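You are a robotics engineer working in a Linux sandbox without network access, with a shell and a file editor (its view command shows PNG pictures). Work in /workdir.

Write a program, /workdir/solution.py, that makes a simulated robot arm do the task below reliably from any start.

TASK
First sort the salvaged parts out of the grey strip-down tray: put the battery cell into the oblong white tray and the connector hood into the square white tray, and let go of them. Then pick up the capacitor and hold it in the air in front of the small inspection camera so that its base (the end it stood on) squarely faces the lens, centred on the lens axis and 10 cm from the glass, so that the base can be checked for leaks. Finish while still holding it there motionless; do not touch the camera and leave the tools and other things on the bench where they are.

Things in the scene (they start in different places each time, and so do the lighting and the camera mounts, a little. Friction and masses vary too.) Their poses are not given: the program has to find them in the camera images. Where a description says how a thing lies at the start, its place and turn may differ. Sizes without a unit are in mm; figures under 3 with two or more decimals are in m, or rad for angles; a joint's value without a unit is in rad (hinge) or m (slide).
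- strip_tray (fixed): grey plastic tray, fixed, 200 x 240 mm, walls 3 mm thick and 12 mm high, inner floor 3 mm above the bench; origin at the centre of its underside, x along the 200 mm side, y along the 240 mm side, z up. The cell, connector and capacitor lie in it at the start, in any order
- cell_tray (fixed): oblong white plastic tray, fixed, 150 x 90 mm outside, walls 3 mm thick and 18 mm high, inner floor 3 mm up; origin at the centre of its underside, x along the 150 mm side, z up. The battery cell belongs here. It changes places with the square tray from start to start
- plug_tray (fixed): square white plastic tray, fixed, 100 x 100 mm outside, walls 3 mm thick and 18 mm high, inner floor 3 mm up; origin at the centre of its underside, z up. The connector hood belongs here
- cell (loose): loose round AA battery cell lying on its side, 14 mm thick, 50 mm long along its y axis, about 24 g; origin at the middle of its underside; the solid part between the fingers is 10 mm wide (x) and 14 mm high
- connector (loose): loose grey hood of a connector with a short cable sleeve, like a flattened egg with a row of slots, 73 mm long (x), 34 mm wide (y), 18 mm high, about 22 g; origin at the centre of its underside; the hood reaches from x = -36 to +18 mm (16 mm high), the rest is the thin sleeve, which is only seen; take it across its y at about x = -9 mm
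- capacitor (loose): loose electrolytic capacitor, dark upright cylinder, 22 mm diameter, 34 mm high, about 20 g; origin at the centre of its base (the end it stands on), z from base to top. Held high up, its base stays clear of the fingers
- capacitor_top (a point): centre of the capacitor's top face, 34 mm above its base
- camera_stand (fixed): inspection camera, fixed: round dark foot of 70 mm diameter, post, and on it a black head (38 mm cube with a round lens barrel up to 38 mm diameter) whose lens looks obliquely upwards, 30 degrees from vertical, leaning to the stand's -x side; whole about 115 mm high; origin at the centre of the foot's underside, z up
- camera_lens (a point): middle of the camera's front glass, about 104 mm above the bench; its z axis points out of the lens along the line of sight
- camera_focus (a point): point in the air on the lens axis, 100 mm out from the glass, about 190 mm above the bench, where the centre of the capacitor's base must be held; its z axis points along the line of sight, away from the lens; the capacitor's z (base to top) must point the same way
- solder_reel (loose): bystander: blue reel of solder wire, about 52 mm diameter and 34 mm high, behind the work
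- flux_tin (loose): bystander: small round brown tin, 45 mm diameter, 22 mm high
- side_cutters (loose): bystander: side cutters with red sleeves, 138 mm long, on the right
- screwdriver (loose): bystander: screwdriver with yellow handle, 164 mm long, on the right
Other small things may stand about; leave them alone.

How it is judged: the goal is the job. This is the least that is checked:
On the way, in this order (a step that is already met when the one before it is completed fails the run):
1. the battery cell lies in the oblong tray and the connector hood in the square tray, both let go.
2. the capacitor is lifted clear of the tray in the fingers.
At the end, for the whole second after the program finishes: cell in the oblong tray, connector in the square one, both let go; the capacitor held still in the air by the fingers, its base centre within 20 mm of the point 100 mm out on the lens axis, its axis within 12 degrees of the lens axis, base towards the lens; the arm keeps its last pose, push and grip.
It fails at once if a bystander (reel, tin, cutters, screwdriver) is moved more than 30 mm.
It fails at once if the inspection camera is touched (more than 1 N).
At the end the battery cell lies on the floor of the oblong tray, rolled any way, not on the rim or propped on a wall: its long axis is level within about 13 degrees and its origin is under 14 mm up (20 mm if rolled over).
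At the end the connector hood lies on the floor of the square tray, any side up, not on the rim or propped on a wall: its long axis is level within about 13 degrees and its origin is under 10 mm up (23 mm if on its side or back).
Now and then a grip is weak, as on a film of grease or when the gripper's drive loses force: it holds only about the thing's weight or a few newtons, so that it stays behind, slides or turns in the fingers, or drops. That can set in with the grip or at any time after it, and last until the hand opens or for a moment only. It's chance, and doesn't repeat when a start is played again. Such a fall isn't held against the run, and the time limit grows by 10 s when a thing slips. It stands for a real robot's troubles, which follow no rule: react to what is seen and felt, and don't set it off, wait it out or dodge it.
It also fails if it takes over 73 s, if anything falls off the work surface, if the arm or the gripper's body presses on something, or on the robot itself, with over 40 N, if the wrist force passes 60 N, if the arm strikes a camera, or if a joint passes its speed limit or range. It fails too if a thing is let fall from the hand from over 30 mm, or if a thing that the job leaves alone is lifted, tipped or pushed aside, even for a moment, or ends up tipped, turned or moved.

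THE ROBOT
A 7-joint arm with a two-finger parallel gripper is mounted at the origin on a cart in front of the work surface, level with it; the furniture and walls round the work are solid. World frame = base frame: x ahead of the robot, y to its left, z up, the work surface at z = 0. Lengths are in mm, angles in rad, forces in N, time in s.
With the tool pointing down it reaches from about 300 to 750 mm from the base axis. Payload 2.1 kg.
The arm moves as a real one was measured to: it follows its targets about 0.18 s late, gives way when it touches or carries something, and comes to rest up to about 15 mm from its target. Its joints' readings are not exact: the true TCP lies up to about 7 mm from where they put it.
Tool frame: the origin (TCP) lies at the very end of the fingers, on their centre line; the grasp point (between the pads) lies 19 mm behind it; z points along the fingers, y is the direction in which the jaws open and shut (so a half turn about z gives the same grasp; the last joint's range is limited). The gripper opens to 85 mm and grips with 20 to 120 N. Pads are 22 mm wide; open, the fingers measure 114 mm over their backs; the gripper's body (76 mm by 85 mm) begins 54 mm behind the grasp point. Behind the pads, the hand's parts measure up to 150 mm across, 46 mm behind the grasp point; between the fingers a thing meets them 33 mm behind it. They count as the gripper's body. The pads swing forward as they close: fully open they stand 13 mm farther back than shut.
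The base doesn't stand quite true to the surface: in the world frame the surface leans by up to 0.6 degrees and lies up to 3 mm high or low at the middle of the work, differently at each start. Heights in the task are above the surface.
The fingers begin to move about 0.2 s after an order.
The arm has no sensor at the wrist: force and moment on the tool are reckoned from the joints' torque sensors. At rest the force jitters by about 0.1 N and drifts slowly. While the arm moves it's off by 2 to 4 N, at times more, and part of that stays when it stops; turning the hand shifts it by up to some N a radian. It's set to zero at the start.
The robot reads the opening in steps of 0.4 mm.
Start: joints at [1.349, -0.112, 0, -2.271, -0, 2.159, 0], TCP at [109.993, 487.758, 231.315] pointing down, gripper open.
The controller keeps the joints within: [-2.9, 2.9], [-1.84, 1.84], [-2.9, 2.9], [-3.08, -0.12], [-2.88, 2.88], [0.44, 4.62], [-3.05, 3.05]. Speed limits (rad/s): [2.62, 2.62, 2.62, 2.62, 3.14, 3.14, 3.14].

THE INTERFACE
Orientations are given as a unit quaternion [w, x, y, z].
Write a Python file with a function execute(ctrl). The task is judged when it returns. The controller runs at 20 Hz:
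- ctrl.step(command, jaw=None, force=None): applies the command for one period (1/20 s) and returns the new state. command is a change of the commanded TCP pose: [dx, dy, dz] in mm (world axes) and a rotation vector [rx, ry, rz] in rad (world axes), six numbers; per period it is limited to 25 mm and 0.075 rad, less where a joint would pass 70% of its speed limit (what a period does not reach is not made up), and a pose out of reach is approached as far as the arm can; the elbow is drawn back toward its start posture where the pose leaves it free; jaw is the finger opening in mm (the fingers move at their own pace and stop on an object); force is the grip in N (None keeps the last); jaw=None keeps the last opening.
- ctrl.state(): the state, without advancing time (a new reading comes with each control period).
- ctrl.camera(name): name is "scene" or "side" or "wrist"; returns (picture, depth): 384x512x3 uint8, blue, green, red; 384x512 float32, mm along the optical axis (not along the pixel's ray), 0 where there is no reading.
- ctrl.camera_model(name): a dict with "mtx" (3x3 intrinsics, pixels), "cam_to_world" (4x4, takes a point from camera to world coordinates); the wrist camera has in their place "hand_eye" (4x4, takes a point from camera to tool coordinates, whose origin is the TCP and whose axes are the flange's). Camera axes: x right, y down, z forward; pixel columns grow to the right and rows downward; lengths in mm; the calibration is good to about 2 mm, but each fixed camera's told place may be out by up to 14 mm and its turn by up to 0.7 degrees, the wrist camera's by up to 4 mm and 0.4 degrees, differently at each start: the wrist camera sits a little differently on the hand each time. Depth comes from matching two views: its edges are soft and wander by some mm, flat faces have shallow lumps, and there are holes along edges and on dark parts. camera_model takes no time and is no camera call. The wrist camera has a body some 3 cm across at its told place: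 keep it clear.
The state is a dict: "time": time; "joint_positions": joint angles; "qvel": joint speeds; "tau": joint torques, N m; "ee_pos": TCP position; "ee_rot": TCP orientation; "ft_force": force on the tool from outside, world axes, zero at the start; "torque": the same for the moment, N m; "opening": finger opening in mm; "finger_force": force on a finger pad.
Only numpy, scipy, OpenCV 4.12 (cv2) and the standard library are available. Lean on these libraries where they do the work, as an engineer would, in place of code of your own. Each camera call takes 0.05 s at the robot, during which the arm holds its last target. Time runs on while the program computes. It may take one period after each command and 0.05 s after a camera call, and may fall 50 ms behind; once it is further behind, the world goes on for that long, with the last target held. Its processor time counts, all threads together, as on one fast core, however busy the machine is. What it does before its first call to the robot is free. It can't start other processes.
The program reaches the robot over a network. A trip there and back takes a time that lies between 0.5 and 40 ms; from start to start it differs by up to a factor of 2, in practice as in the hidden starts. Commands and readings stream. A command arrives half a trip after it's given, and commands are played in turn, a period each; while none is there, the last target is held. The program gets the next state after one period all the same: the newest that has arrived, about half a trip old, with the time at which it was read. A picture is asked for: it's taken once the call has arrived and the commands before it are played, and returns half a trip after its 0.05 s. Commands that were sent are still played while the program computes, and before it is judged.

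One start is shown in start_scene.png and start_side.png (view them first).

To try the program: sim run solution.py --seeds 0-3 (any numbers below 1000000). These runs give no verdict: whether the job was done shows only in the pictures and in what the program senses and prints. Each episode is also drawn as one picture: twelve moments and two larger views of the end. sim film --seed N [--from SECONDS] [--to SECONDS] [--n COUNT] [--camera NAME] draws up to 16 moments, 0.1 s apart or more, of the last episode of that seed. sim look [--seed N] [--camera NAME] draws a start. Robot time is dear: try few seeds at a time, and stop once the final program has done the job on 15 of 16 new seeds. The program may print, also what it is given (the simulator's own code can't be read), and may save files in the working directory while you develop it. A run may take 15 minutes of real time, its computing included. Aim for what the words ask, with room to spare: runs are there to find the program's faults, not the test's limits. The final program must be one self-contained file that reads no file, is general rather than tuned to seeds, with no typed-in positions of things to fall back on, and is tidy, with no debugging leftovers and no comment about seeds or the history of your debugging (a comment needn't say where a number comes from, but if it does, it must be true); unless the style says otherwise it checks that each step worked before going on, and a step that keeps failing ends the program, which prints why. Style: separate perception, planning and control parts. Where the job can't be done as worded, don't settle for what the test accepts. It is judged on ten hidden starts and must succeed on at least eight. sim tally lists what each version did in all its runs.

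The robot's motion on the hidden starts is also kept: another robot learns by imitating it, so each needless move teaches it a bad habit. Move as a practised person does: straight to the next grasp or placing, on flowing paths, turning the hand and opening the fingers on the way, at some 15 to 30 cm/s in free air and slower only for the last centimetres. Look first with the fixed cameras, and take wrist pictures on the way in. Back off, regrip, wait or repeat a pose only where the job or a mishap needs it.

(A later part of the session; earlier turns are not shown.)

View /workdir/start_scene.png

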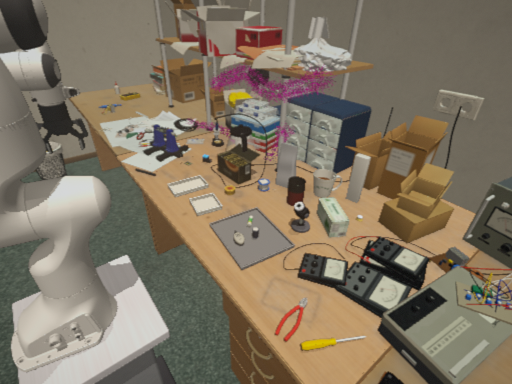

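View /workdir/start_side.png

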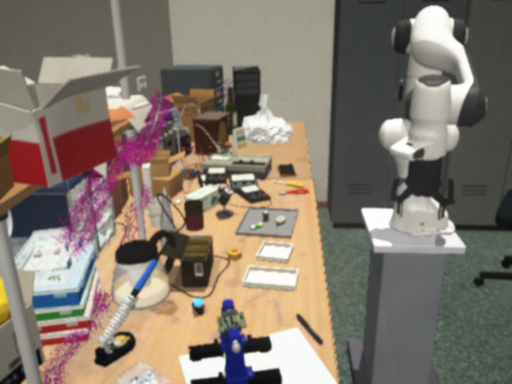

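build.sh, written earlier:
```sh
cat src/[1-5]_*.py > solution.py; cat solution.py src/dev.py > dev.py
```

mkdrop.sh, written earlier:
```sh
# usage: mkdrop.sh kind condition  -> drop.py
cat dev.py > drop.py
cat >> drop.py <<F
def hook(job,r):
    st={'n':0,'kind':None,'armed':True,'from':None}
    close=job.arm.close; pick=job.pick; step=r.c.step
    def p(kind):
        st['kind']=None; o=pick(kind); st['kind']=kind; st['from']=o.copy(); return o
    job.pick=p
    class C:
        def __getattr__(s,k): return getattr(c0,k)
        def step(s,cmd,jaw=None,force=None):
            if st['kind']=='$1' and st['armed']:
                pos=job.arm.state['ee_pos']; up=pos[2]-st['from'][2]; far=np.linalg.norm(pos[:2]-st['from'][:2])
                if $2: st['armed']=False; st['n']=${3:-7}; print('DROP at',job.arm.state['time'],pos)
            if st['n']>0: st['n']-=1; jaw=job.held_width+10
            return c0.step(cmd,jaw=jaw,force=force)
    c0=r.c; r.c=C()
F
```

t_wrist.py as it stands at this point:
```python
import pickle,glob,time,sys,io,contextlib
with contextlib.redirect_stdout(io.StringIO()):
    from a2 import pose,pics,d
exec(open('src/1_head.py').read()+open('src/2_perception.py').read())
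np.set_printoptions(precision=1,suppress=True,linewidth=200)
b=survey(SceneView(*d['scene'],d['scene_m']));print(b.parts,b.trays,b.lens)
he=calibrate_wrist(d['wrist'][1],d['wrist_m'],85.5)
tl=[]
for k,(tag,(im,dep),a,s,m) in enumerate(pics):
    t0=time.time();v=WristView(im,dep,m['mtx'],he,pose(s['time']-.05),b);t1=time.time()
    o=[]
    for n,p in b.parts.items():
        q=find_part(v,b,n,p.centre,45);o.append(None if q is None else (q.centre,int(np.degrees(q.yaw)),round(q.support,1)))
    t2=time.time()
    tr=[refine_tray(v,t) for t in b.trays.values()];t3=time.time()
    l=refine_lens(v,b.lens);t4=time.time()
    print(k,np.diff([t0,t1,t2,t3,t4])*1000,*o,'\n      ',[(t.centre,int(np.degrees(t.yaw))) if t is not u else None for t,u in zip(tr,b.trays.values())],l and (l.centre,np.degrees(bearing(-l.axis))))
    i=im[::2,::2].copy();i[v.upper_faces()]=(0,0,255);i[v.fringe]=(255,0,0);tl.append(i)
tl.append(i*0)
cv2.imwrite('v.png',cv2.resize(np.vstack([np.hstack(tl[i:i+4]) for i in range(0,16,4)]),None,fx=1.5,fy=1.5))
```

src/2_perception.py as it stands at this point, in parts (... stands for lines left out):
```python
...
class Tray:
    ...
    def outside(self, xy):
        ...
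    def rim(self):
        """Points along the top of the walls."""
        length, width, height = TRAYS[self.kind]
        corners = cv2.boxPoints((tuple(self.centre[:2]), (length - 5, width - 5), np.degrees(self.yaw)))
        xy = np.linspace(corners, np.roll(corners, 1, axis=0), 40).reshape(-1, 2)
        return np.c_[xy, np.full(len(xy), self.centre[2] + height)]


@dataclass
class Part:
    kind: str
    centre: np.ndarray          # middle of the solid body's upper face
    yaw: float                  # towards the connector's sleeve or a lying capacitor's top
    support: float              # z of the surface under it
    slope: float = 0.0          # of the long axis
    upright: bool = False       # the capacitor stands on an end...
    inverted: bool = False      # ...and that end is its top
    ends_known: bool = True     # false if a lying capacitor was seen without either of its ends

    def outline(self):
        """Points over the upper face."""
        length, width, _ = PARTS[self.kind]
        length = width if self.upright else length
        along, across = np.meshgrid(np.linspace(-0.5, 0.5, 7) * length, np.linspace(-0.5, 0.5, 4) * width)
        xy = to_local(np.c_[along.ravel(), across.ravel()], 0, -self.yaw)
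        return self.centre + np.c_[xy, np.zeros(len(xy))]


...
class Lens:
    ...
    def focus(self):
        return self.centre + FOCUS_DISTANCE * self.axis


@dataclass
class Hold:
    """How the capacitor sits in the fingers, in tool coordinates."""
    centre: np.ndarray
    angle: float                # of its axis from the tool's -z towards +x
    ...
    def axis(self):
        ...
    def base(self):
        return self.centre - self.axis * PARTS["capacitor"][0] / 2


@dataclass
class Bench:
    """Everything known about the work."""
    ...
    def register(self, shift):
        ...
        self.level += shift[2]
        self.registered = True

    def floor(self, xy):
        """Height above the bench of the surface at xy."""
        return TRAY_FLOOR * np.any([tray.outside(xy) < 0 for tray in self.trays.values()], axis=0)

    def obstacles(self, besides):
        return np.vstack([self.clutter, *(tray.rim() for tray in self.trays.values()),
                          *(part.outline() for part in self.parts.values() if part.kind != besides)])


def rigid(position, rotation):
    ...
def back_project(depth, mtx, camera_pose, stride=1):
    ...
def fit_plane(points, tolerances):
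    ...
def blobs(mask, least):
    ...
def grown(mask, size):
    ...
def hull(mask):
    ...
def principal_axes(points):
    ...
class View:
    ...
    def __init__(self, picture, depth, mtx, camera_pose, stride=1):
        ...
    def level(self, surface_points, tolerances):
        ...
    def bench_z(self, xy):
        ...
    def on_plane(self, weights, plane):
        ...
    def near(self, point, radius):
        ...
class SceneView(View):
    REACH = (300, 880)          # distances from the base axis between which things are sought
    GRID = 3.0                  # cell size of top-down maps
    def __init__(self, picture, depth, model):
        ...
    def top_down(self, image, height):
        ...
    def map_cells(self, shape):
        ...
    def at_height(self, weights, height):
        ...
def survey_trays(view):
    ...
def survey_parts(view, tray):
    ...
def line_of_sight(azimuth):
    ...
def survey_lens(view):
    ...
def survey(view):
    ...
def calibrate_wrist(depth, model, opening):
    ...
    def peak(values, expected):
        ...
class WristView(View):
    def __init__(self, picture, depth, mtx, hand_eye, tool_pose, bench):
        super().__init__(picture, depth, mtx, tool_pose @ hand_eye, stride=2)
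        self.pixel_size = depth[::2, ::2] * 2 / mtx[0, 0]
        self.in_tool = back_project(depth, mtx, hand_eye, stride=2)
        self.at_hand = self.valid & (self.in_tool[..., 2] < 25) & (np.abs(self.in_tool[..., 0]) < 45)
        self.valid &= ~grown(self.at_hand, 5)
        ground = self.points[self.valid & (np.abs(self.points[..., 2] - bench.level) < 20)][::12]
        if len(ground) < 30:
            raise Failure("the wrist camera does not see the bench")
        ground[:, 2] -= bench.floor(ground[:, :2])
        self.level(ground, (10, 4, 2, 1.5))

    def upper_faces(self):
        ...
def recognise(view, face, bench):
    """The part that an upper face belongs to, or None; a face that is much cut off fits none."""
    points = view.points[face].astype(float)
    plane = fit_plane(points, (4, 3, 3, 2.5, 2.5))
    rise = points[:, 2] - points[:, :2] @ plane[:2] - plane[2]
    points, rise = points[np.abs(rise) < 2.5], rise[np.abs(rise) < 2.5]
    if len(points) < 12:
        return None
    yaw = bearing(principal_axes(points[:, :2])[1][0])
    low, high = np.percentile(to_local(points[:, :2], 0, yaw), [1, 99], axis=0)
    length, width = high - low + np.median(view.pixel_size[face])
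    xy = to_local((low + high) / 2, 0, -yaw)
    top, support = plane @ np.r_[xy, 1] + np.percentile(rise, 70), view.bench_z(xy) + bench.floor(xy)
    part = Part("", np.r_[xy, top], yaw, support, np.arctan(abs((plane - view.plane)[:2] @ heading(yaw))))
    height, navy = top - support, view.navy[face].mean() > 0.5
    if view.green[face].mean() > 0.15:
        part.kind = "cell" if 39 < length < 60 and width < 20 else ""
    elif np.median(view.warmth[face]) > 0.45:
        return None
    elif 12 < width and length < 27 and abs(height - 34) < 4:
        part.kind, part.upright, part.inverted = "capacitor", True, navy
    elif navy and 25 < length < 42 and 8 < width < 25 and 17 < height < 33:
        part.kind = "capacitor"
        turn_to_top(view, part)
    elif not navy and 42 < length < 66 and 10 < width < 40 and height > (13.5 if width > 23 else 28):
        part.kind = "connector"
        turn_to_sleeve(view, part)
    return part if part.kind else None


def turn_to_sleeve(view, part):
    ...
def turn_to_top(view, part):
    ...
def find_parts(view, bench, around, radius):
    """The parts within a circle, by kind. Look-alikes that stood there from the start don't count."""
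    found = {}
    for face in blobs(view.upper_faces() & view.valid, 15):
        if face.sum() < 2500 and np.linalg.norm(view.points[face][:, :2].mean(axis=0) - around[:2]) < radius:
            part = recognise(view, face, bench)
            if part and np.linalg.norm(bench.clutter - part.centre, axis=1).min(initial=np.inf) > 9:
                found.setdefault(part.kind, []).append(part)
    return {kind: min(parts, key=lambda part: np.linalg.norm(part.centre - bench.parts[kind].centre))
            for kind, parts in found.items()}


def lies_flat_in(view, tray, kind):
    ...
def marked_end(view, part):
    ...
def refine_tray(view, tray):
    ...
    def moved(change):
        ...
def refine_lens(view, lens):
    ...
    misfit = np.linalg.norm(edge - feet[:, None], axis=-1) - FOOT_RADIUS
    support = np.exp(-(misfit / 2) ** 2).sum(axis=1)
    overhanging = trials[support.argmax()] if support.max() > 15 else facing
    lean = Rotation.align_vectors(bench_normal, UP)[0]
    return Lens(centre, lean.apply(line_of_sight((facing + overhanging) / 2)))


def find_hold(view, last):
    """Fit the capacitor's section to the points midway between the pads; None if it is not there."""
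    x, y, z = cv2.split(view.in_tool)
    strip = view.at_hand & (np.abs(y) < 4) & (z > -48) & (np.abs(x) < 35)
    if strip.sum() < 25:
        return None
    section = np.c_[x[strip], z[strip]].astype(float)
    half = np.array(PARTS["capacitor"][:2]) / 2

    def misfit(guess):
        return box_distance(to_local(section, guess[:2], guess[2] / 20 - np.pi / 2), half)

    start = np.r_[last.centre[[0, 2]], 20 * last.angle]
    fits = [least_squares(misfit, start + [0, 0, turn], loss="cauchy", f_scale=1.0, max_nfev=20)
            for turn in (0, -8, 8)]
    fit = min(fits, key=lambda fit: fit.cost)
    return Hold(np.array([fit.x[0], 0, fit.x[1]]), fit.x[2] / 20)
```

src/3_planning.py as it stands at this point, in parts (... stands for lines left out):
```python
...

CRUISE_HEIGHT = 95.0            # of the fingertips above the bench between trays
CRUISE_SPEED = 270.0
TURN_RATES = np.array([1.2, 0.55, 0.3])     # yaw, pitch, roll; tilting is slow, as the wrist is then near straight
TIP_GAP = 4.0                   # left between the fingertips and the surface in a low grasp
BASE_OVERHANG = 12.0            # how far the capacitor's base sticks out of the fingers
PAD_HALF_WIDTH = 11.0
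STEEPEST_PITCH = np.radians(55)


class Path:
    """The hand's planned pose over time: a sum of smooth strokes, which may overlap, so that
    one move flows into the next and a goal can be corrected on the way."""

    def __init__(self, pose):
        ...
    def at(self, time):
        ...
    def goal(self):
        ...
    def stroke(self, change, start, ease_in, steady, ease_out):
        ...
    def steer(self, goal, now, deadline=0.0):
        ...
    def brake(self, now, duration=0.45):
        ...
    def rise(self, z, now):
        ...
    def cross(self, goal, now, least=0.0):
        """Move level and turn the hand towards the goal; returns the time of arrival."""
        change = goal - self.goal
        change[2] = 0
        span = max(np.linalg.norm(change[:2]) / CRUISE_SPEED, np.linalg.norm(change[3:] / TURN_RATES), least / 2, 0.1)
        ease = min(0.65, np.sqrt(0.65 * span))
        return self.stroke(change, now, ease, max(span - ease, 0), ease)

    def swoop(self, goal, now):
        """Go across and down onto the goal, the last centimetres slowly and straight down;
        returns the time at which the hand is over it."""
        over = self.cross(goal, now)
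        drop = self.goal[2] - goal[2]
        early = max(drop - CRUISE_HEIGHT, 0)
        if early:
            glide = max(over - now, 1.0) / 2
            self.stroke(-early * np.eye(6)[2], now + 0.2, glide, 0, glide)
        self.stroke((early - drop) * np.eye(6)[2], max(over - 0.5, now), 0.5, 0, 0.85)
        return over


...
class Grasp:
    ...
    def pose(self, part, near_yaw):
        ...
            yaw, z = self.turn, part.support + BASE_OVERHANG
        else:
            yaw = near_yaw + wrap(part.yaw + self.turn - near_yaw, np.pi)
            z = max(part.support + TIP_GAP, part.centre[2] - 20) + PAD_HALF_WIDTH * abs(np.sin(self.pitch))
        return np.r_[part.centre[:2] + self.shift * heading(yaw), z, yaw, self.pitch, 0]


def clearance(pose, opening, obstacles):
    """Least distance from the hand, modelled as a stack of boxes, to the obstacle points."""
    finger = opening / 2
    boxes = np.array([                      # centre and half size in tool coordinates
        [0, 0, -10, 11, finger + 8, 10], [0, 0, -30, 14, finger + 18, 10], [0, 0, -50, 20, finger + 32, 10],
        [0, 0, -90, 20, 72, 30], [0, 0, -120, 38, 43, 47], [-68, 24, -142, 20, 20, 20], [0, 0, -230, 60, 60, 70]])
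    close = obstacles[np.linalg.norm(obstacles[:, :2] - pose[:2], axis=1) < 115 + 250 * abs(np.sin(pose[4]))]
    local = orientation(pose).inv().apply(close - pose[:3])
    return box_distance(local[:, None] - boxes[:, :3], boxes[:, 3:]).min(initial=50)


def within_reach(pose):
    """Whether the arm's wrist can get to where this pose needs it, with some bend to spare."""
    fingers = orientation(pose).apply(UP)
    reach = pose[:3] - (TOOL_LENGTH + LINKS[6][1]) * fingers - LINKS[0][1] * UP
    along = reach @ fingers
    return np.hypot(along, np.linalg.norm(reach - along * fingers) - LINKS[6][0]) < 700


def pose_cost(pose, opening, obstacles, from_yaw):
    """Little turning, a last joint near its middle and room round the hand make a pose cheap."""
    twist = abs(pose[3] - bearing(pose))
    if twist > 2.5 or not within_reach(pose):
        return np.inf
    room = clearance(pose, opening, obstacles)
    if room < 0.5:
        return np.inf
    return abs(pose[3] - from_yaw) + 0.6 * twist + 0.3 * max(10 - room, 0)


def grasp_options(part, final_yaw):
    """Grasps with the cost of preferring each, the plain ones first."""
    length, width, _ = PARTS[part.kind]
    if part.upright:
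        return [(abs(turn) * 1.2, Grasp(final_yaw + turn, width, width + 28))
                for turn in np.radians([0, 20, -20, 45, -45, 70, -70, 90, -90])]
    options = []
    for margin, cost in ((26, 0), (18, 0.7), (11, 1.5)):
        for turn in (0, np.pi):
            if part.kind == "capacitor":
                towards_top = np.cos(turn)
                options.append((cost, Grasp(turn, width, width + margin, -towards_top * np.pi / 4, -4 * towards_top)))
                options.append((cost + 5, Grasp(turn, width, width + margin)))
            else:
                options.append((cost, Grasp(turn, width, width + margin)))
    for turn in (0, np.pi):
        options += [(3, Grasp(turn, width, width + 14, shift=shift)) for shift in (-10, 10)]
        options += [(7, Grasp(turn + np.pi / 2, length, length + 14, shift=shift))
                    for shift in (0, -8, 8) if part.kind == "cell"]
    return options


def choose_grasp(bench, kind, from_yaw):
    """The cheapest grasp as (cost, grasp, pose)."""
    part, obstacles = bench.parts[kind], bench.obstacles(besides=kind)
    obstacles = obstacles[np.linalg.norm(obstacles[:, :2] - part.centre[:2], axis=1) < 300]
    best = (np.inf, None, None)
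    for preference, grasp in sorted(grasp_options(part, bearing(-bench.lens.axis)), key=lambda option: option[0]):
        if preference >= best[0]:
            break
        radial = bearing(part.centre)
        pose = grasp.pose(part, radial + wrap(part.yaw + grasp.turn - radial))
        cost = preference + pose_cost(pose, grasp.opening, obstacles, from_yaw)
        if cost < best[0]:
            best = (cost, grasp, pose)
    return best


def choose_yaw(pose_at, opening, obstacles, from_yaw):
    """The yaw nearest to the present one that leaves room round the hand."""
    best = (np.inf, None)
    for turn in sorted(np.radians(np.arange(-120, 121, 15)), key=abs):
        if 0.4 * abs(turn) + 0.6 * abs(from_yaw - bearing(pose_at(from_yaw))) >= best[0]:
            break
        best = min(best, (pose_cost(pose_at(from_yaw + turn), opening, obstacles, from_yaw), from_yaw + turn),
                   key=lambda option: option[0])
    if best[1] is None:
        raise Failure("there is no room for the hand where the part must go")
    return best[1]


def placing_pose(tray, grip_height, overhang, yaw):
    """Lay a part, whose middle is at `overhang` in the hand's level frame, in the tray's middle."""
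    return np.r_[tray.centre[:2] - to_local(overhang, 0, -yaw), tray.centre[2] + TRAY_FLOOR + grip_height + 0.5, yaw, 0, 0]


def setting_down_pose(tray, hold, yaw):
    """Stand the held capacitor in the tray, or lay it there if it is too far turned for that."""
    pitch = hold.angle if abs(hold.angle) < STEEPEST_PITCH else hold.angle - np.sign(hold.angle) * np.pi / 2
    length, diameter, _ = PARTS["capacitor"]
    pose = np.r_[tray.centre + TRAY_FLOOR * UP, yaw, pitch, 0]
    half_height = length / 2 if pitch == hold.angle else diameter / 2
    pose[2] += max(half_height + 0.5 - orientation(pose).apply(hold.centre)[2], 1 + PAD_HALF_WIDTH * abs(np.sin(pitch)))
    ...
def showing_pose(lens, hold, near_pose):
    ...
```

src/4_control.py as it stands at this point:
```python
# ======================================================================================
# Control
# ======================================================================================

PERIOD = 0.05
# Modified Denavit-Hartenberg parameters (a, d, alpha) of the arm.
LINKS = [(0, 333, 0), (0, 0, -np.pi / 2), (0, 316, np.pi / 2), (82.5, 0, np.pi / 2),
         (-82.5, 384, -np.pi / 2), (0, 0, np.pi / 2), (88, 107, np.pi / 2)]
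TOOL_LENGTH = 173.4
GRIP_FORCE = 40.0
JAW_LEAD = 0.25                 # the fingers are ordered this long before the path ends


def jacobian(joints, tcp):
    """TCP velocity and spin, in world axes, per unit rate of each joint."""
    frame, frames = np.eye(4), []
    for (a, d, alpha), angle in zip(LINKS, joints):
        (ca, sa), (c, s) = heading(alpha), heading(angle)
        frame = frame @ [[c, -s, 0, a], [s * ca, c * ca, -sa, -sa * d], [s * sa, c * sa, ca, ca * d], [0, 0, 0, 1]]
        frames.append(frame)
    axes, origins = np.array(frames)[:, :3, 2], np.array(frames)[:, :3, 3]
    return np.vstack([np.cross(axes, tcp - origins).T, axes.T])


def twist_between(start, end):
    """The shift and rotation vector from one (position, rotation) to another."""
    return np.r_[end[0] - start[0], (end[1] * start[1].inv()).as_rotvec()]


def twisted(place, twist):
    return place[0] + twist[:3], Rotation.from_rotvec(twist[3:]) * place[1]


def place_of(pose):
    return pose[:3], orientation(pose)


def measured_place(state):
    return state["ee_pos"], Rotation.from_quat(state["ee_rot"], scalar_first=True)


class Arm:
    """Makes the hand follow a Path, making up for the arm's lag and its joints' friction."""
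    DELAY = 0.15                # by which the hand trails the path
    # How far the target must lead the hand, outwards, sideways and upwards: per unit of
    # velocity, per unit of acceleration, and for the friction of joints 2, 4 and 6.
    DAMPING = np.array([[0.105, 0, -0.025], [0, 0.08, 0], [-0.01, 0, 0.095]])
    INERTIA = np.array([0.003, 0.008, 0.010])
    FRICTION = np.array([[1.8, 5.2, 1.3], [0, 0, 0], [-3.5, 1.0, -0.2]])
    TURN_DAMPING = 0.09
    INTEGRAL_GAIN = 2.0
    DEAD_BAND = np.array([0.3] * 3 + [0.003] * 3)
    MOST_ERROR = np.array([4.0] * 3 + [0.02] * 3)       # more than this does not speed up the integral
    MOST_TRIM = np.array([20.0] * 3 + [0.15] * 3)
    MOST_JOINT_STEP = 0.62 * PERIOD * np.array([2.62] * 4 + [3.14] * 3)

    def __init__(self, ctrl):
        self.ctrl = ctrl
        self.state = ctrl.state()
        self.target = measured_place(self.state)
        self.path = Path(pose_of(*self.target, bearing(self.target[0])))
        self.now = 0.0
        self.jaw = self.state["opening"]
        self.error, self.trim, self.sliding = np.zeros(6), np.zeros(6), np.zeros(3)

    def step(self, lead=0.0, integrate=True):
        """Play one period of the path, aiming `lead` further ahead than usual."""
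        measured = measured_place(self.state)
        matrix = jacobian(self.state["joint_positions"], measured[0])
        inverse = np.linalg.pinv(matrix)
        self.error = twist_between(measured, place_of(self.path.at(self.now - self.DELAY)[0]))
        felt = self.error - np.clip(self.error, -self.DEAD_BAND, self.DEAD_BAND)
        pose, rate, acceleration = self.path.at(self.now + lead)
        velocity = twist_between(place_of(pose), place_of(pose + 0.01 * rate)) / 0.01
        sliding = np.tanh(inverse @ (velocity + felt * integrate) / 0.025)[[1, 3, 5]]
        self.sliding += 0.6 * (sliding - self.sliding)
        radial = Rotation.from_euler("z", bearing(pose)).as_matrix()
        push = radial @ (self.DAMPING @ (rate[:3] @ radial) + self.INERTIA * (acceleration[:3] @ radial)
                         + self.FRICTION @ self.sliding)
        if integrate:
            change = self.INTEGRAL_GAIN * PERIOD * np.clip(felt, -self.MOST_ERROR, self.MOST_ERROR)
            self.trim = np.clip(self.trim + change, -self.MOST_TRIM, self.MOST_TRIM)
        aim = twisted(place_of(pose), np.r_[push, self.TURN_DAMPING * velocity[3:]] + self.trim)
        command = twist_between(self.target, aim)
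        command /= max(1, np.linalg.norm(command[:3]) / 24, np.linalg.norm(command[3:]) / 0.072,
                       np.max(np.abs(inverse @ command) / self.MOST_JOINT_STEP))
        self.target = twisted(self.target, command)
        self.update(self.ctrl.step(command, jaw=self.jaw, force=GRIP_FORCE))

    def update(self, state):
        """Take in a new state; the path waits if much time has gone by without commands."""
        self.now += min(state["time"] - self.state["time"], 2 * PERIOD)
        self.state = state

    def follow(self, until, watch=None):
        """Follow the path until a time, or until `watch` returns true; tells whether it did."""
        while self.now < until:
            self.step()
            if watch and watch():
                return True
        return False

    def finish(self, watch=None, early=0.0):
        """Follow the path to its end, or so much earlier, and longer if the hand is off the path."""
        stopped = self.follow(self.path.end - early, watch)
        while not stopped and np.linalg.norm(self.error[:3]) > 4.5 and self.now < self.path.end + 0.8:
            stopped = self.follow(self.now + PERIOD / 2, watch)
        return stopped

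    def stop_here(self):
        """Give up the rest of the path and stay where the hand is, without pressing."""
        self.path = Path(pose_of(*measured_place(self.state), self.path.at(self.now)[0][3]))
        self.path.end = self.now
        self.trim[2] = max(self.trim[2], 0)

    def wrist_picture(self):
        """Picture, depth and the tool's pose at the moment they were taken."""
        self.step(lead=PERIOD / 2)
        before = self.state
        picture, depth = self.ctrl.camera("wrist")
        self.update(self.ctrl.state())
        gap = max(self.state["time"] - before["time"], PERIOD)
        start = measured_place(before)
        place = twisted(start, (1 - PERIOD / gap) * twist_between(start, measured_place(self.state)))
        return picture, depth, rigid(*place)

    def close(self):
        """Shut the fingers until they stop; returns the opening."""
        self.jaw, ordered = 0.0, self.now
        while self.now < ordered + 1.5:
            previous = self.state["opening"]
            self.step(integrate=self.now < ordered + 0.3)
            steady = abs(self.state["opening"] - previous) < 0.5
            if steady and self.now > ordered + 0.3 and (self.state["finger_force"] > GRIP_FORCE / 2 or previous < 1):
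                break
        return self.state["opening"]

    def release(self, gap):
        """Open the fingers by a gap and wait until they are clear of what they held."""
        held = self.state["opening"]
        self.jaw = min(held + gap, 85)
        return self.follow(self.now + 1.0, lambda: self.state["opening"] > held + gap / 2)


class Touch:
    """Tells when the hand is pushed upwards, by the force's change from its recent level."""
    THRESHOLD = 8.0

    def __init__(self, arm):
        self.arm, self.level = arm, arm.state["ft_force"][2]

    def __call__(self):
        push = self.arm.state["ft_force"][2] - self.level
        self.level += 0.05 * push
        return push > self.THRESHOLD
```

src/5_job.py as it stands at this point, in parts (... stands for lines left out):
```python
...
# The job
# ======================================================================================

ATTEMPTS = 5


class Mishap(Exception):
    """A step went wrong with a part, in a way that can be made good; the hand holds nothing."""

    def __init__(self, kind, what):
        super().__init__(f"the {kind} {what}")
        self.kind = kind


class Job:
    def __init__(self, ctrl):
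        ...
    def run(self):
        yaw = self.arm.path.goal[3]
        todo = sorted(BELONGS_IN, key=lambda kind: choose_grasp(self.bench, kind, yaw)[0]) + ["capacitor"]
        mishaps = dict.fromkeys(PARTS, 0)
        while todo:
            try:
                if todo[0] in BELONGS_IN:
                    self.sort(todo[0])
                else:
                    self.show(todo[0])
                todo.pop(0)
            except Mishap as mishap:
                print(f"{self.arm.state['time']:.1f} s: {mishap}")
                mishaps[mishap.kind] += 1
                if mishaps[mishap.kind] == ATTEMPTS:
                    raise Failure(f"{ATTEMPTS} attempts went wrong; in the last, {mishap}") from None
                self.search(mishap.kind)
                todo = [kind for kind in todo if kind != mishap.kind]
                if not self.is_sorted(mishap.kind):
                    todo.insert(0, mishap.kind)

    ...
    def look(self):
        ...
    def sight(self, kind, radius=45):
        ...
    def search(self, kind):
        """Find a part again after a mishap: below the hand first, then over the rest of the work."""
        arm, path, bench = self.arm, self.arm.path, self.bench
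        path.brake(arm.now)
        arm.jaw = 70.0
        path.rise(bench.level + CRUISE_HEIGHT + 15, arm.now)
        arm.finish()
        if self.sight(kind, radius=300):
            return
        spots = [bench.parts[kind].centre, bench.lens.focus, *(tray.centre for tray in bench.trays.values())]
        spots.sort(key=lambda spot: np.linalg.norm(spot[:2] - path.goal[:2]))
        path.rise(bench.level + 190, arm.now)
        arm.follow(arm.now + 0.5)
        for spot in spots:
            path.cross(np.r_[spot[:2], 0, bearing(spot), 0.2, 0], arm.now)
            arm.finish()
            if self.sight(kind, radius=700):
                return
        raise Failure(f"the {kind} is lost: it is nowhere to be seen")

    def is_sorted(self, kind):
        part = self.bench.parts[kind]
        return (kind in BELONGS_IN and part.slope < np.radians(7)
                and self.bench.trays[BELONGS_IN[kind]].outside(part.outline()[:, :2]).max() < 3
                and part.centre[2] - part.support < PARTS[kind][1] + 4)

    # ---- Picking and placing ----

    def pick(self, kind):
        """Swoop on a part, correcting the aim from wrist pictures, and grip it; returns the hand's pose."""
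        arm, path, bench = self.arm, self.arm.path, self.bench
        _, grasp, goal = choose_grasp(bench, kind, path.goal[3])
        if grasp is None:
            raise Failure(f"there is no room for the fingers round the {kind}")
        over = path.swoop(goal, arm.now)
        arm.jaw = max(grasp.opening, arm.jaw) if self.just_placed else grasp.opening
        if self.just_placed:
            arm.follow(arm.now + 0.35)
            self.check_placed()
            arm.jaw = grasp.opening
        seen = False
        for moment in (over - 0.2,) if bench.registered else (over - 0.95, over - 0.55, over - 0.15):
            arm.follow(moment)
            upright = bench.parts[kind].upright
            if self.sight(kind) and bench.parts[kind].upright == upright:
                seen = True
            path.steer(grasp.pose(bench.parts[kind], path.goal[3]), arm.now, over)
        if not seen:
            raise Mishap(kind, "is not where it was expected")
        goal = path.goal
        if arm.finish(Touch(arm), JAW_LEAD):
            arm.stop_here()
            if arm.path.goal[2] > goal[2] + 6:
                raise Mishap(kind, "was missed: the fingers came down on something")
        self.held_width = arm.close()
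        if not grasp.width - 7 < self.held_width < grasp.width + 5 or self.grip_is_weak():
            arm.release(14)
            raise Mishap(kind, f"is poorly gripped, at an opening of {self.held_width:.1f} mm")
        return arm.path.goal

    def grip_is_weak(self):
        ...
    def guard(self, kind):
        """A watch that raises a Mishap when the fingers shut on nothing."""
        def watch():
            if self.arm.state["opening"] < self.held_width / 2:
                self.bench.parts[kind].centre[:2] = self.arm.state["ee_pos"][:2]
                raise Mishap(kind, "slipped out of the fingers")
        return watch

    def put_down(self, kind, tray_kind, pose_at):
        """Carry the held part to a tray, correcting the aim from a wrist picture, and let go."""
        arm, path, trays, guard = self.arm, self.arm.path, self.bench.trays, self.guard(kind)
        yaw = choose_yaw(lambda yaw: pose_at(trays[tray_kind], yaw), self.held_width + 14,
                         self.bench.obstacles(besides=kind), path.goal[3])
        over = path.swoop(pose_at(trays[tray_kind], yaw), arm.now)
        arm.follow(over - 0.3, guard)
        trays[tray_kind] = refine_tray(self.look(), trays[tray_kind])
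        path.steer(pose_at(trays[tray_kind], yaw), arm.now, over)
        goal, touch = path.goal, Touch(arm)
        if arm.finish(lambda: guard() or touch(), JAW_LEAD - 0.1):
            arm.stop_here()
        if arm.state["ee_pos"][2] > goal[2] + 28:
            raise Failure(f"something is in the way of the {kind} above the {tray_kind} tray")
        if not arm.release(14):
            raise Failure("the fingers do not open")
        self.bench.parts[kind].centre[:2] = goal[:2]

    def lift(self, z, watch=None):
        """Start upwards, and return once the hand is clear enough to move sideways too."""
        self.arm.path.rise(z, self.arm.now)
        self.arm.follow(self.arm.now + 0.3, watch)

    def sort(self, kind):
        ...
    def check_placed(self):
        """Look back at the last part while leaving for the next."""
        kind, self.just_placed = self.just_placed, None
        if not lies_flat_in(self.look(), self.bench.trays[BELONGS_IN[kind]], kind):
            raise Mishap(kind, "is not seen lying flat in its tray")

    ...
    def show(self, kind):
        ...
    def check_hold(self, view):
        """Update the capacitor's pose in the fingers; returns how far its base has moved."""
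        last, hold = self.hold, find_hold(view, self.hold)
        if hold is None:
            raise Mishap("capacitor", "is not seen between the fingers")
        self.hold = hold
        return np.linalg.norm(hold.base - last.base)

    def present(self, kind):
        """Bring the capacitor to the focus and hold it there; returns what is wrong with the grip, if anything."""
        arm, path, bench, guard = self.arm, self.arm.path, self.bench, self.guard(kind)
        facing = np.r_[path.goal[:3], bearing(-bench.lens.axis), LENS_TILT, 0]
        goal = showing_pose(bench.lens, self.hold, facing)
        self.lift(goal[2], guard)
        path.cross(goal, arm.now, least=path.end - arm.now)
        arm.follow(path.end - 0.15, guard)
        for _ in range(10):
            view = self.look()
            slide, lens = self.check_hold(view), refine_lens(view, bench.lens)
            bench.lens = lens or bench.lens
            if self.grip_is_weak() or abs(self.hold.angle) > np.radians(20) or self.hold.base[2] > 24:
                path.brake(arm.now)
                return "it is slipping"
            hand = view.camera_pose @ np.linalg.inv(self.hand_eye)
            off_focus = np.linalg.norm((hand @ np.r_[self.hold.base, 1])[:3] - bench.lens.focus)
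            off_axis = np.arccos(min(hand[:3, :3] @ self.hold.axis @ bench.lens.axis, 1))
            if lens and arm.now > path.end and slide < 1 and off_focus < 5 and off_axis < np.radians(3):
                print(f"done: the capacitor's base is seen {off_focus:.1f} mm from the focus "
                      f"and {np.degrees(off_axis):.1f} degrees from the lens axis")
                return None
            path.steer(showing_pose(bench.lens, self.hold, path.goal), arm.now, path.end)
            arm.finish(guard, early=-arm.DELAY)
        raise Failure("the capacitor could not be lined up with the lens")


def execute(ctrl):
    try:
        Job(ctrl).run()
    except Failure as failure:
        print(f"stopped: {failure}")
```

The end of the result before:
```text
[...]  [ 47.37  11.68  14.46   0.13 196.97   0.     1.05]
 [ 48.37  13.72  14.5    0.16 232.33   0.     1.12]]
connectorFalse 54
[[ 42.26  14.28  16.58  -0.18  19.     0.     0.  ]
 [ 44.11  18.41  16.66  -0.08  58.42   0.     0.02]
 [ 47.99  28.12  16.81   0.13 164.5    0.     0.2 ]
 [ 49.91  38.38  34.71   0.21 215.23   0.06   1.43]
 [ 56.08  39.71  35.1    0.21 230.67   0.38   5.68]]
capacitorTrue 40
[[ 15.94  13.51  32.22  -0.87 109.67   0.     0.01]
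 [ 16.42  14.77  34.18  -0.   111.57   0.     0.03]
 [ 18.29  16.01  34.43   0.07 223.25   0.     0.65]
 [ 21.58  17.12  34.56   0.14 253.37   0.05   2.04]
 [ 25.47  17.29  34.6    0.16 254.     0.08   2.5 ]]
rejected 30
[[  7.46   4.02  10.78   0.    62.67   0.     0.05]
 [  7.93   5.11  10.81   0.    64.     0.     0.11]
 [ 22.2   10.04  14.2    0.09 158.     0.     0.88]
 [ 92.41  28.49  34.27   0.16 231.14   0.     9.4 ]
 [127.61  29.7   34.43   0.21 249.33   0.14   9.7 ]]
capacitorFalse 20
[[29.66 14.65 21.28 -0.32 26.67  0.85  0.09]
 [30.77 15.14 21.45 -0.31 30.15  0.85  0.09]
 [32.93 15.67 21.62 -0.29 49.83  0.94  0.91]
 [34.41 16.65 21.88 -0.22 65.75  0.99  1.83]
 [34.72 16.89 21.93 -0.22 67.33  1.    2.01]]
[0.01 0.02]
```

```bash
cd /workdir; python3 - <<'E'
s=open('src/2_perception.py').read()
s=s.replace('''    upright: bool = False       # the capacitor stands on an end...
    inverted: bool = False      # ...and that end is its top
''','''    on_edge: bool = False       # the connector lies on its narrow side
    upright: bool = False       # the capacitor stands on an end
    inverted: bool = False      # that end is its top
''')
s=s.replace('''    def outline(self):
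        """Points over the upper face."""
        length, width, _ = PARTS[self.kind]
        length = width if self.upright else length
''','''    @property
    def size(self):
        """Length, width and height as it lies or stands."""
        length, width, height = PARTS[self.kind]
        if self.upright:
            return height, width, length
        return (length, height, width) if self.on_edge else (length, width, height)

    def outline(self):
        """Points over the upper face."""
        length, width, _ = self.size
''')
s=s.replace('''        return self.centre + FOCUS_DISTANCE * self.axis
''','''        return self.centre + FOCUS_DISTANCE * self.axis

    def outline(self):
        """Points round the lens barrel and the head behind it."""
        circle = np.c_[heading(np.linspace(0, 2 * np.pi, 16)).T, np.zeros(16)]
        rings = [radius * circle - back * UP for radius, back in ((17, 0), (19, 14), (27, 28), (27, 45), (27, 62))]
        return self.centre + Rotation.align_vectors(self.axis, UP)[0].apply(np.vstack(rings))
''')
s=s.replace("np.vstack([self.clutter, *(tray","np.vstack([self.clutter, self.lens.outline(), *(tray")
s=s.replace("(length - 5, width - 5)","(length - 6, width - 6)").replace('"""Points along the top of the walls."""','"""Points along the inner top edge of the walls."""')
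s=s.replace("elif np.median(view.warmth[face]) > 0.45:","elif abs(np.median(view.warmth[face])) > 0.5:")
s=s.replace('''    elif not navy and 42 < length < 66 and 10 < width < 40 and height > (13.5 if width > 23 else 28):
        part.kind = "connector"
''','''    elif not navy and 42 < length < 62 and 10 < width < 36 and height > (13.5 if width > 22 else 28):
        part.kind, part.on_edge = "connector", width <= 22
''')
s=s.replace("min(initial=np.inf) > 9","min(initial=np.inf) > 11")
open('src/2_perception.py','w').write(s)

s=open('src/3_planning.py').read()
a=s.index('    def swoop(');b=s.index('def clearance(')
s=s[:a]+'''    def swoop(self, goal, now, cruise_z):
        """Go across, no lower than `cruise_z`, and down onto the goal, the last centimetres slowly
        and straight down; returns the time at which the hand is over the goal and slowing."""
        if cruise_z > self.goal[2] + 20:
            now = self.rise(cruise_z, now) - 0.6
        over = self.cross(goal, now)
        surplus = self.goal[2] - cruise_z
        if surplus > 25:
            glide = max(over - now, 0.5 + surplus / 180) / 2
            over = max(over, self.stroke(-surplus * np.eye(6)[2], now + 0.2, glide, 0, glide) - 0.2)
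        drop = self.goal[2] - goal[2]
        return self.stroke(-drop * np.eye(6)[2], max(over - 0.5, now), 0.5, max(drop / 170 - 0.68, 0), 0.85) - 0.85


@dataclass
class Grasp:
    """A way to take a part, stated relative to the part so that it follows a better sighting."""
    turn: float                 # hand yaw less the part's; the hand yaw itself for a standing capacitor
    width: float
    margin: float               # by which the fingers are opened wider than that
    pitch: float = 0.0
    shift: float = 0.0          # of the hand along its own x
    gap: float = TIP_GAP        # under the fingers

    @property
    def opening(self):
        return self.width + self.margin

    def pose(self, part, near_yaw):
        yaw = self.turn if part.upright else near_yaw + wrap(part.yaw + self.turn - near_yaw, np.pi)
        z = max(part.support, part.centre[2] - part.size[2] - 3) + self.gap + PAD_HALF_WIDTH * abs(np.sin(self.pitch))
        return np.r_[part.centre[:2] + self.shift * heading(yaw), z, yaw, self.pitch, 0]


'''+s[b:]
a=s.index('def grasp_options(');b=s.index('def choose_grasp(')
s=s[:a]+'''def travel_height(start, goal, opening, bench):
    """The lowest z at which the hand passes well clear of all tall things."""
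    tall = np.vstack([bench.clutter, bench.lens.outline()])
    tall = tall[tall[:, 2] > bench.level + 50]
    poses = np.linspace(start, goal, int(np.linalg.norm(goal[:2] - start[:2]) / 50) + 3)
    for height in (CRUISE_HEIGHT, 140, 190):
        poses[:, 2] = bench.level + height
        if all(clearance(pose, opening, tall) > 15 for pose in poses):
            break
    return poses[0, 2]


def grasp_options(part, lens):
    """Grasps, each with the cost of resorting to it. A capacitor that has fallen over is taken
    at a slant, so that a swing of the hand can stand it up again."""
    length, width, _ = part.size
    options = []
    if part.upright:
        for turn in np.radians([0, 20, -20, 45, -45, 70, -70, 90, -90]):
            for pitch in (SLANT, -SLANT) if part.inverted else (0,):
                grasp = Grasp(bearing(-lens.axis) + turn, width, 28, pitch, 4 * np.sign(pitch), BASE_OVERHANG)
                options.append((1.2 * abs(turn), grasp))
        return options
    for turn in (0, np.pi):
        for margin, cost in ((26, 0), (18, 0.7), (11, 1.5)):
            if part.kind == "capacitor":
                options.append((cost, Grasp(turn, width, margin, -np.cos(turn) * SLANT, -3 * np.cos(turn), 2.5)))
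                cost += 5
            options.append((cost, Grasp(turn, width, margin)))
        awkward = 8 if part.kind == "capacitor" else 3
        options += [(awkward, Grasp(turn, width, 12, shift=shift)) for shift in (-10, 10)]
        options += [(awkward + 2, Grasp(turn + np.pi / 2, length, 16, shift=shift)) for shift in (0, -7, 7)]
        options.append((awkward + 4, Grasp(turn, width, 18, gap=10)))
    return options


'''+s[b:]
s=s.replace("grasp_options(part, bearing(-bench.lens.axis))","grasp_options(part, bench.lens)")
s=s.replace("STEEPEST_PITCH = np.radians(55)","SLANT = np.radians(45)\nSTEEPEST_PITCH = np.radians(56)")
a=s.index('def choose_yaw(');b=s.index('def placing_pose(')
s=s[:a]+'''def choose_yaw(pose_at, opening, obstacles, from_yaw):
    """The yaw nearest to the present one that suits the arm and leaves room round the hand."""
    best_cost, best_yaw = np.inf, None
    for turn in sorted(np.radians(np.arange(-120, 121, 15)), key=abs):
        pose = pose_at(from_yaw + turn)
        if turning_cost(pose, from_yaw) < best_cost:
            cost = pose_cost(pose, opening, obstacles, from_yaw)
            if cost < best_cost:
                best_cost, best_yaw = cost, pose[3]
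    if best_yaw is None:
        raise Failure("there is no room for the hand where the part must go")
    return best_yaw


def viewing_pose(spot, yaw, level):
    """A pose high above the work from which the wrist camera sees a spot obliquely."""
    return np.r_[spot[:2] - 70 * heading(yaw), level + 185, yaw, 0.35, 0]


'''+s[b:]
a=s.index('def pose_cost(');b=s.index('def travel_height(')
s=s[:a]+'''def turning_cost(pose, from_yaw):
    """Little turning and a last joint near the middle of its range make a pose cheap."""
    twist = abs(pose[3] - bearing(pose))
    return abs(pose[3] - from_yaw) + 0.6 * twist if twist < 2.5 else np.inf


def pose_cost(pose, opening, obstacles, from_yaw):
    room = clearance(pose, opening, obstacles)
    if room < 0.5 or not within_reach(pose):
        return np.inf
    return turning_cost(pose, from_yaw) + 0.3 * max(10 - room, 0)


'''+s[b:]
s=s.replace('''def choose_yaw(''','''def sorting_order(bench, from_yaw):
    """The farther tray first, so that nothing is carried over a filled one, unless that part is hemmed in."""
    def rank(kind):
        distance = np.linalg.norm(bench.trays[BELONGS_IN[kind]].centre - bench.trays["strip"].centre)
        return max(choose_grasp(bench, kind, from_yaw)[0], 4), -distance
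    return sorted(BELONGS_IN, key=rank)


def choose_yaw(''',1)
open('src/3_planning.py','w').write(s)

s=open('src/4_control.py').read()
a=s.index('    def close(self)');b=s.index('    def release(')
s=s[:a]+'''    def close(self):
        """Shut the fingers and wait until they have stopped."""
        self.jaw, ordered, openings = 0.0, self.now, [self.state["opening"]]
        while self.now < ordered + 1.5:
            self.step(integrate=self.now < ordered + 0.3)
            openings.append(self.state["opening"])
            recent = openings[-2:] if self.state["finger_force"] > GRIP_FORCE / 2 else openings[-5:]
            if np.ptp(recent) < 0.5 and openings[-1] < openings[0] - 2:
                break

    def grip_is_weak(self):
        return self.state["finger_force"] < GRIP_FORCE / 4

'''+s[b:]
s=s.replace('''    def stop_here(self):''','''    def settle(self, watch):
        """Hold the target until the hand is at rest."""
        for _ in range(20):
            before = measured_place(self.state)
            self.step(integrate=False)
            watch()
            if np.all(np.abs(twist_between(before, measured_place(self.state))) < self.DEAD_BAND / 2):
                break

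    def stop_here(self):''')
open('src/4_control.py','w').write(s)
E
cat > src/5_job.py <<'E'
# ======================================================================================
# The job
# ======================================================================================

ATTEMPTS = 6
RELEASE_GAP = 14.0              # by which the fingers open to let go


class Mishap(Exception):
    """A step went wrong with a part, in a way that can be made good; the hand holds nothing."""

    def __init__(self, kind, what):
        super().__init__(f"the {kind} {what}")
        self.kind = kind


class Job:
    def __init__(self, ctrl):
        self.wrist = ctrl.camera_model("wrist")
        self.hand_eye = calibrate_wrist(ctrl.camera("wrist")[1], self.wrist, ctrl.state()["opening"])
        self.bench = survey(SceneView(*ctrl.camera("scene"), ctrl.camera_model("scene")))
        self.arm = Arm(ctrl)
        self.held_width = 0.0       # opening at which the fingers last shut on a part
        self.hold = None            # how the capacitor sits in the fingers
        self.just_placed = None     # a part that is yet to be seen in its tray

    def run(self):
        todo = sorting_order(self.bench, self.arm.path.goal[3]) + ["capacitor"]
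        mishaps = dict.fromkeys(PARTS, 0)
        while todo:
            try:
                if todo[0] in BELONGS_IN:
                    self.sort(todo[0])
                else:
                    self.show_capacitor()
                todo.pop(0)
            except Mishap as mishap:
                print(f"{self.arm.state['time']:.1f} s: {mishap}")
                mishaps[mishap.kind] += 1
                if mishaps[mishap.kind] == ATTEMPTS:
                    raise Failure(f"{ATTEMPTS} attempts went wrong; in the last, {mishap}") from None
                self.search(mishap.kind)
                todo = [kind for kind in todo if kind != mishap.kind]
                if not self.bench.is_sorted(mishap.kind):
                    todo.insert(0, mishap.kind)

    # ---- Looking ----

    def look(self):
        picture, depth, tool_pose = self.arm.wrist_picture()
        return WristView(picture, depth, self.wrist["mtx"], self.hand_eye, tool_pose, self.bench)

    def sight(self, kind):
        """Correct the parts round this one from a wrist picture; tells whether it lies as expected."""
        known = self.bench.parts
        found = find_parts(self.look(), self.bench, known[kind].centre, 180)
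        found = {name: part for name, part in found.items() if part.matches(known[name])}
        if found and not self.bench.registered:
            self.bench.register(np.mean([part.centre - known[name].centre for name, part in found.items()], axis=0))
        for name, part in found.items():
            if not part.ends_known:
                part.yaw = known[name].yaw + wrap(part.yaw - known[name].yaw, np.pi)
                part.ends_known = known[name].ends_known
            known[name] = part
        return kind in found

    def spot(self, kind):
        """Take a part's pose afresh from a wrist picture, wherever it is; tells whether it was seen."""
        bench, view = self.bench, self.look()
        part = find_parts(view, bench, self.arm.state["ee_pos"], 350).get(kind)
        if part:
            bench.parts[kind] = part
            bench.trays = {name: refine_tray(view, tray) for name, tray in bench.trays.items()}
        return part is not None

    def spot_from_above(self, kind, place, yaw):
        arm, pose = self.arm, viewing_pose(place, yaw, self.bench.level)
        if pose[2] > arm.path.goal[2] + 20:
            arm.follow(arm.path.rise(pose[2], arm.now) - 0.7)
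        arm.path.cross(pose, arm.now)
        arm.finish()
        return self.spot(kind)

    def search(self, kind):
        """Find a part again after a mishap: below the hand first, then over the rest of the work."""
        arm, bench = self.arm, self.bench
        arm.path.brake(arm.now)
        arm.path.rise(bench.level + CRUISE_HEIGHT, arm.now)
        arm.follow(arm.now + 0.3)
        arm.jaw = 60.0
        arm.finish()
        others = sorted([bench.lens.centre, *(tray.centre for tray in bench.trays.values())],
                        key=lambda place: np.linalg.norm(place[:2] - bench.parts[kind].centre[:2]))
        places = [bench.parts[kind].centre, *others]
        if not (self.spot(kind) or any(self.spot_from_above(kind, place, bearing(place)) for place in places)):
            raise Failure(f"the {kind} is lost: it is nowhere to be seen")
        part = bench.parts[kind]
        if not part.ends_known:
            self.spot_from_above(kind, part.centre, bearing(part.centre) + wrap(part.yaw - bearing(part.centre), np.pi))

    def check_placed(self):
        """Look back at the last part while leaving for the next."""
        kind, self.just_placed = self.just_placed, None
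        if not lies_flat_in(self.look(), self.bench.trays[BELONGS_IN[kind]], kind):
            raise Mishap(kind, "is not seen lying flat in its tray")

    def check_hold(self, view):
        """Update the capacitor's pose in the fingers; returns how far its base has moved."""
        last, self.hold = self.hold, find_hold(view, self.hold)
        if self.hold is None:
            raise Mishap("capacitor", "is not seen between the fingers")
        return np.linalg.norm(self.hold.base - last.base)

    # ---- Picking and placing ----

    def swoop(self, goal, opening):
        path = self.arm.path
        return path.swoop(goal, self.arm.now, travel_height(path.goal, goal, opening, self.bench))

    def pick(self, kind):
        """Swoop on a part, correcting the aim from wrist pictures, and grip it; returns the hand's pose."""
        arm, bench = self.arm, self.bench
        _, grasp, goal = choose_grasp(bench, kind, arm.path.goal[3])
        if grasp is None:
            raise Failure(f"there is no room for the fingers round the {kind}")
        over = self.swoop(goal, grasp.opening)
        arm.jaw = max(grasp.opening, arm.jaw) if self.just_placed else grasp.opening
        if self.just_placed:
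            arm.follow(arm.now + 0.35)
            self.check_placed()
            arm.jaw = grasp.opening
        for moment in (-0.2, 0) if bench.registered else (-0.95, -0.55, -0.2, 0):
            arm.follow(over + moment)
            seen = self.sight(kind)
            arm.path.steer(grasp.pose(bench.parts[kind], arm.path.goal[3]), arm.now, over)
            if seen and moment >= -0.2:
                break
        else:
            raise Mishap(kind, "is not where it was expected")
        goal = arm.path.goal
        if arm.finish(Touch(arm), JAW_LEAD):
            arm.stop_here()
            if arm.path.goal[2] > goal[2] + 6:
                raise Mishap(kind, "was missed: the fingers came down on something")
        self.grip(kind, grasp.width)
        return arm.path.goal

    def grip(self, kind, width):
        """Shut the fingers on a part, a second time if they press too little."""
        arm = self.arm
        for _ in range(2):
            arm.close()
            self.held_width = arm.state["opening"]
            fits = width - 7 < self.held_width < width + 5
            if fits and not arm.grip_is_weak():
                return
            arm.release(RELEASE_GAP)
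            if not fits:
                break
        raise Mishap(kind, f"is poorly gripped, at an opening of {self.held_width:.1f} mm")

    def guard(self, kind):
        """A watch that raises a Mishap when the fingers shut on nothing."""
        def watch():
            if self.arm.state["opening"] < self.held_width / 2:
                self.bench.parts[kind].centre[:2] = self.arm.state["ee_pos"][:2]
                raise Mishap(kind, "slipped out of the fingers")
        return watch

    def lift(self, z, watch=None):
        """Start upwards, and return once the hand is clear enough to move sideways too."""
        self.arm.path.rise(z, self.arm.now)
        return self.arm.follow(self.arm.now + 0.3, watch)

    def put_down(self, kind, tray_kind, pose_at):
        """Carry the held part to a tray, correcting the aim from a wrist picture, and let go."""
        arm, trays, guard = self.arm, self.bench.trays, self.guard(kind)
        opening = self.held_width + RELEASE_GAP
        yaw = choose_yaw(lambda yaw: pose_at(trays[tray_kind], yaw), opening,
                         self.bench.obstacles(besides=kind), arm.path.goal[3])
        over = self.swoop(pose_at(trays[tray_kind], yaw), opening)
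        arm.follow(over - 0.3, guard)
        trays[tray_kind] = refine_tray(self.look(), trays[tray_kind])
        arm.path.steer(pose_at(trays[tray_kind], yaw), arm.now, over)
        arm.follow(over, guard)
        goal, touch = arm.path.goal, Touch(arm)
        if arm.finish(lambda: guard() or touch(), JAW_LEAD / 2):
            arm.stop_here()
        if arm.state["ee_pos"][2] > goal[2] + 28:
            raise Failure(f"something is in the way of the {kind} above the {tray_kind} tray")
        if not arm.release(RELEASE_GAP):
            raise Failure("the fingers do not open")
        self.bench.parts[kind].centre[:2] = goal[:2]

    def carry(self, kind, grip, tray_kind):
        """Lift a part that was gripped from straight above and lay it in the middle of a tray."""
        part = self.bench.parts[kind]
        middle = part.centre[:2] + heading(part.yaw) * (SLEEVE / 2 if kind == "connector" else 0)
        overhang, grip_height = to_local(middle, grip[:2], grip[3]), grip[2] - part.support
        self.lift(self.bench.level + CRUISE_HEIGHT, self.guard(kind))
        self.put_down(kind, tray_kind, lambda tray, yaw: placing_pose(tray, grip_height, overhang, yaw))

    def sort(self, kind):
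        self.carry(kind, self.pick(kind), BELONGS_IN[kind])
        self.lift(self.bench.level + CRUISE_HEIGHT)
        self.just_placed = kind

    # ---- Showing the capacitor ----

    def show_capacitor(self):
        """Take the capacitor to the lens or, if that takes a better grip, set it down for one."""
        arm, kind = self.arm, "capacitor"
        grip = self.pick(kind)
        part = self.bench.parts[kind]
        if not part.upright and abs(grip[4]) < SLANT / 2:
            self.carry(kind, grip, "strip")
            raise Mishap(kind, "was moved to where there is room to stand it up")
        self.hold = expected_hold(part, grip)
        if part.upright and not part.inverted:
            if self.present():
                return
            arm.path.brake(arm.now)
            trouble = "its grip was giving way"
        else:
            self.lift(self.bench.level + CRUISE_HEIGHT, self.guard(kind))
            arm.follow(arm.now + 0.3, self.guard(kind))
            trouble = "it had fallen over"
        if arm.state["ee_pos"][2] > grip[2] + 35:
            self.check_hold(self.look())
        self.put_down(kind, "strip", lambda tray, yaw: setting_down_pose(tray, self.hold, yaw))
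        raise Mishap(kind, f"was set down for a new grip, as {trouble}")

    def present(self):
        """Bring the capacitor to rest at the focus, as seen from the wrist; false if the grip gives way."""
        arm, path, bench, guard = self.arm, self.arm.path, self.bench, self.guard("capacitor")
        goal = showing_pose(bench.lens, self.hold, np.r_[path.goal[:3], bearing(-bench.lens.axis), LENS_TILT, 0])
        self.lift(goal[2], guard)
        path.cross(goal, arm.now, least=path.end - arm.now)
        if arm.follow(path.end - 0.15, lambda: guard() or arm.grip_is_weak()):
            return False
        slides = 0
        for attempt in range(8):
            view = self.look()
            sliding = self.check_hold(view) > 1.5 and attempt > 0
            slides += sliding
            if arm.grip_is_weak() or not self.hold.is_fit_to_show() or slides > 1:
                return False
            lens = refine_lens(view, bench.lens)
            bench.lens = lens or bench.lens
            off_focus, off_axis = misalignment(bench.lens, self.hold, view.tool_pose)
            if lens and attempt > 0 and not sliding and off_focus < 5 and off_axis < np.radians(3):
                print(f"done: the capacitor's base is seen {off_focus:.1f} mm from the focus "
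                      f"and {np.degrees(off_axis):.1f} degrees from the lens axis")
                return True
            goal = showing_pose(bench.lens, self.hold, path.goal)
            if attempt > 0 and not lens:
                goal[:3] += 15 * orientation(goal).apply([1, 0, -1])
            path.steer(goal, arm.now, path.end)
            arm.finish(guard)
            arm.settle(guard)
        raise Failure("the capacitor could not be lined up with the lens")


def execute(ctrl):
    try:
        Job(ctrl).run()
    except Failure as failure:
        print(f"stopped: {failure}")
E
python3 - <<'E'
s=open('/workdir/src/2_perception.py').read()
s=s.replace('''    def outline(self):
        """Points over the upper face."""''','''    def matches(self, earlier):
        """Whether this can be a better sighting of a part that has not moved since."""
        return (np.linalg.norm(self.centre[:2] - earlier.centre[:2]) < 45
                and (self.size, self.inverted) == (earlier.size, earlier.inverted))

    def outline(self):
        """Points over the upper face."""''')
s=s.replace('''        return self.centre - self.axis * PARTS["capacitor"][0] / 2
''','''        return self.centre - self.axis * PARTS["capacitor"][0] / 2

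    def is_fit_to_show(self):
        """Whether it is nearly in line with the fingers and a good length of it is between the pads."""
        return abs(self.angle) < np.radians(20) and self.centre[2] < 7 and abs(self.centre[0]) < 10
''')
s=s.replace('''    def obstacles(self, besides):''','''    def is_sorted(self, kind):
        part = self.parts[kind]
        return (kind in BELONGS_IN and part.slope < np.radians(7)
                and self.trays[BELONGS_IN[kind]].outside(part.outline()[:, :2]).max() < 3
                and part.centre[2] - part.support < part.size[2] + 4)

    def obstacles(self, besides):''')
s=s.replace("        self.pixel_size = depth","        self.tool_pose = tool_pose\n        self.pixel_size = depth")
s=s.replace('''def find_hold(view, last):''','''def expected_hold(part, grip):
    """How the capacitor sits in the fingers if gripping it has not disturbed it."""
    attitude = np.pi * part.inverted if part.upright else np.sign(np.cos(part.yaw - grip[3])) * np.pi / 2
    centre = orientation(grip).inv().apply(part.centre - UP * part.size[2] / 2 - grip[:3])
    return Hold(centre * [1, 0, 1], wrap(attitude + grip[4]))


def misalignment(lens, hold, tool_pose):
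    """Distance of the capacitor's base from the focus, and angle of its axis from the line of sight."""
    rotation, position = tool_pose[:3, :3], tool_pose[:3, 3]
    return (np.linalg.norm(position + rotation @ hold.base - lens.focus),
            np.arccos(min(rotation @ hold.axis @ lens.axis, 1)))


def find_hold(view, last):''')
open('/workdir/src/2_perception.py','w').write(s)
E
sh build.sh; sh mkdrop.sh capacitor "up>25"; sim run drop.py --seeds 2-3
```

```text
seed 2: ran (39.4 s, 0.68 s of it while the program computed)
  peaks (forces smoothed over 0.04 s; joint_speed as a share of its limit): {'wrist_N': 4.49, 'joint_speed': 0.7}
  printed:
    DROP at 17.9917 [477.8  93.   47.1]
    18.8 s: the capacitor slipped out of the fingers
    30.1 s: the capacitor was set down for a new grip, as it had fallen over
    done: the capacitor's base is seen 3.0 mm from the focus and 0.8 degrees from the lens axis
    azimuth scene/wrist [-17.9 -16.7] Hold(centre=array([ 1.5,  0. , -5.6]), angle=np.float64(-0.013443315781752823))
    data/r216285981.pkl
seed 3: ran (42.82 s, 0.63 s of it while the program computed)
  peaks (forces smoothed over 0.04 s; joint_speed as a share of its limit): {'wrist_N': 6.84, 'joint_speed': 0.63}
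  printed:
    DROP at 19.1833 [450.7 -33.4  41.2]
    20.0 s: the capacitor slipped out of the fingers
    34.0 s: the capacitor was set down for a new grip, as it had fallen over
    done: the capacitor's base is seen 3.6 mm from the focus and 1.1 degrees from the lens axis
    azimuth scene/wrist [4.1 8. ] Hold(centre=array([ 0.3,  0. , -5.1]), angle=np.float64(-0.026066764256751352))
    data/r216291921.pkl
seed 2 drawn, picture: /workdir/pics/film_24_2.png
seed 3 drawn, picture: /workdir/pics/film_24_3.png
2 run
```

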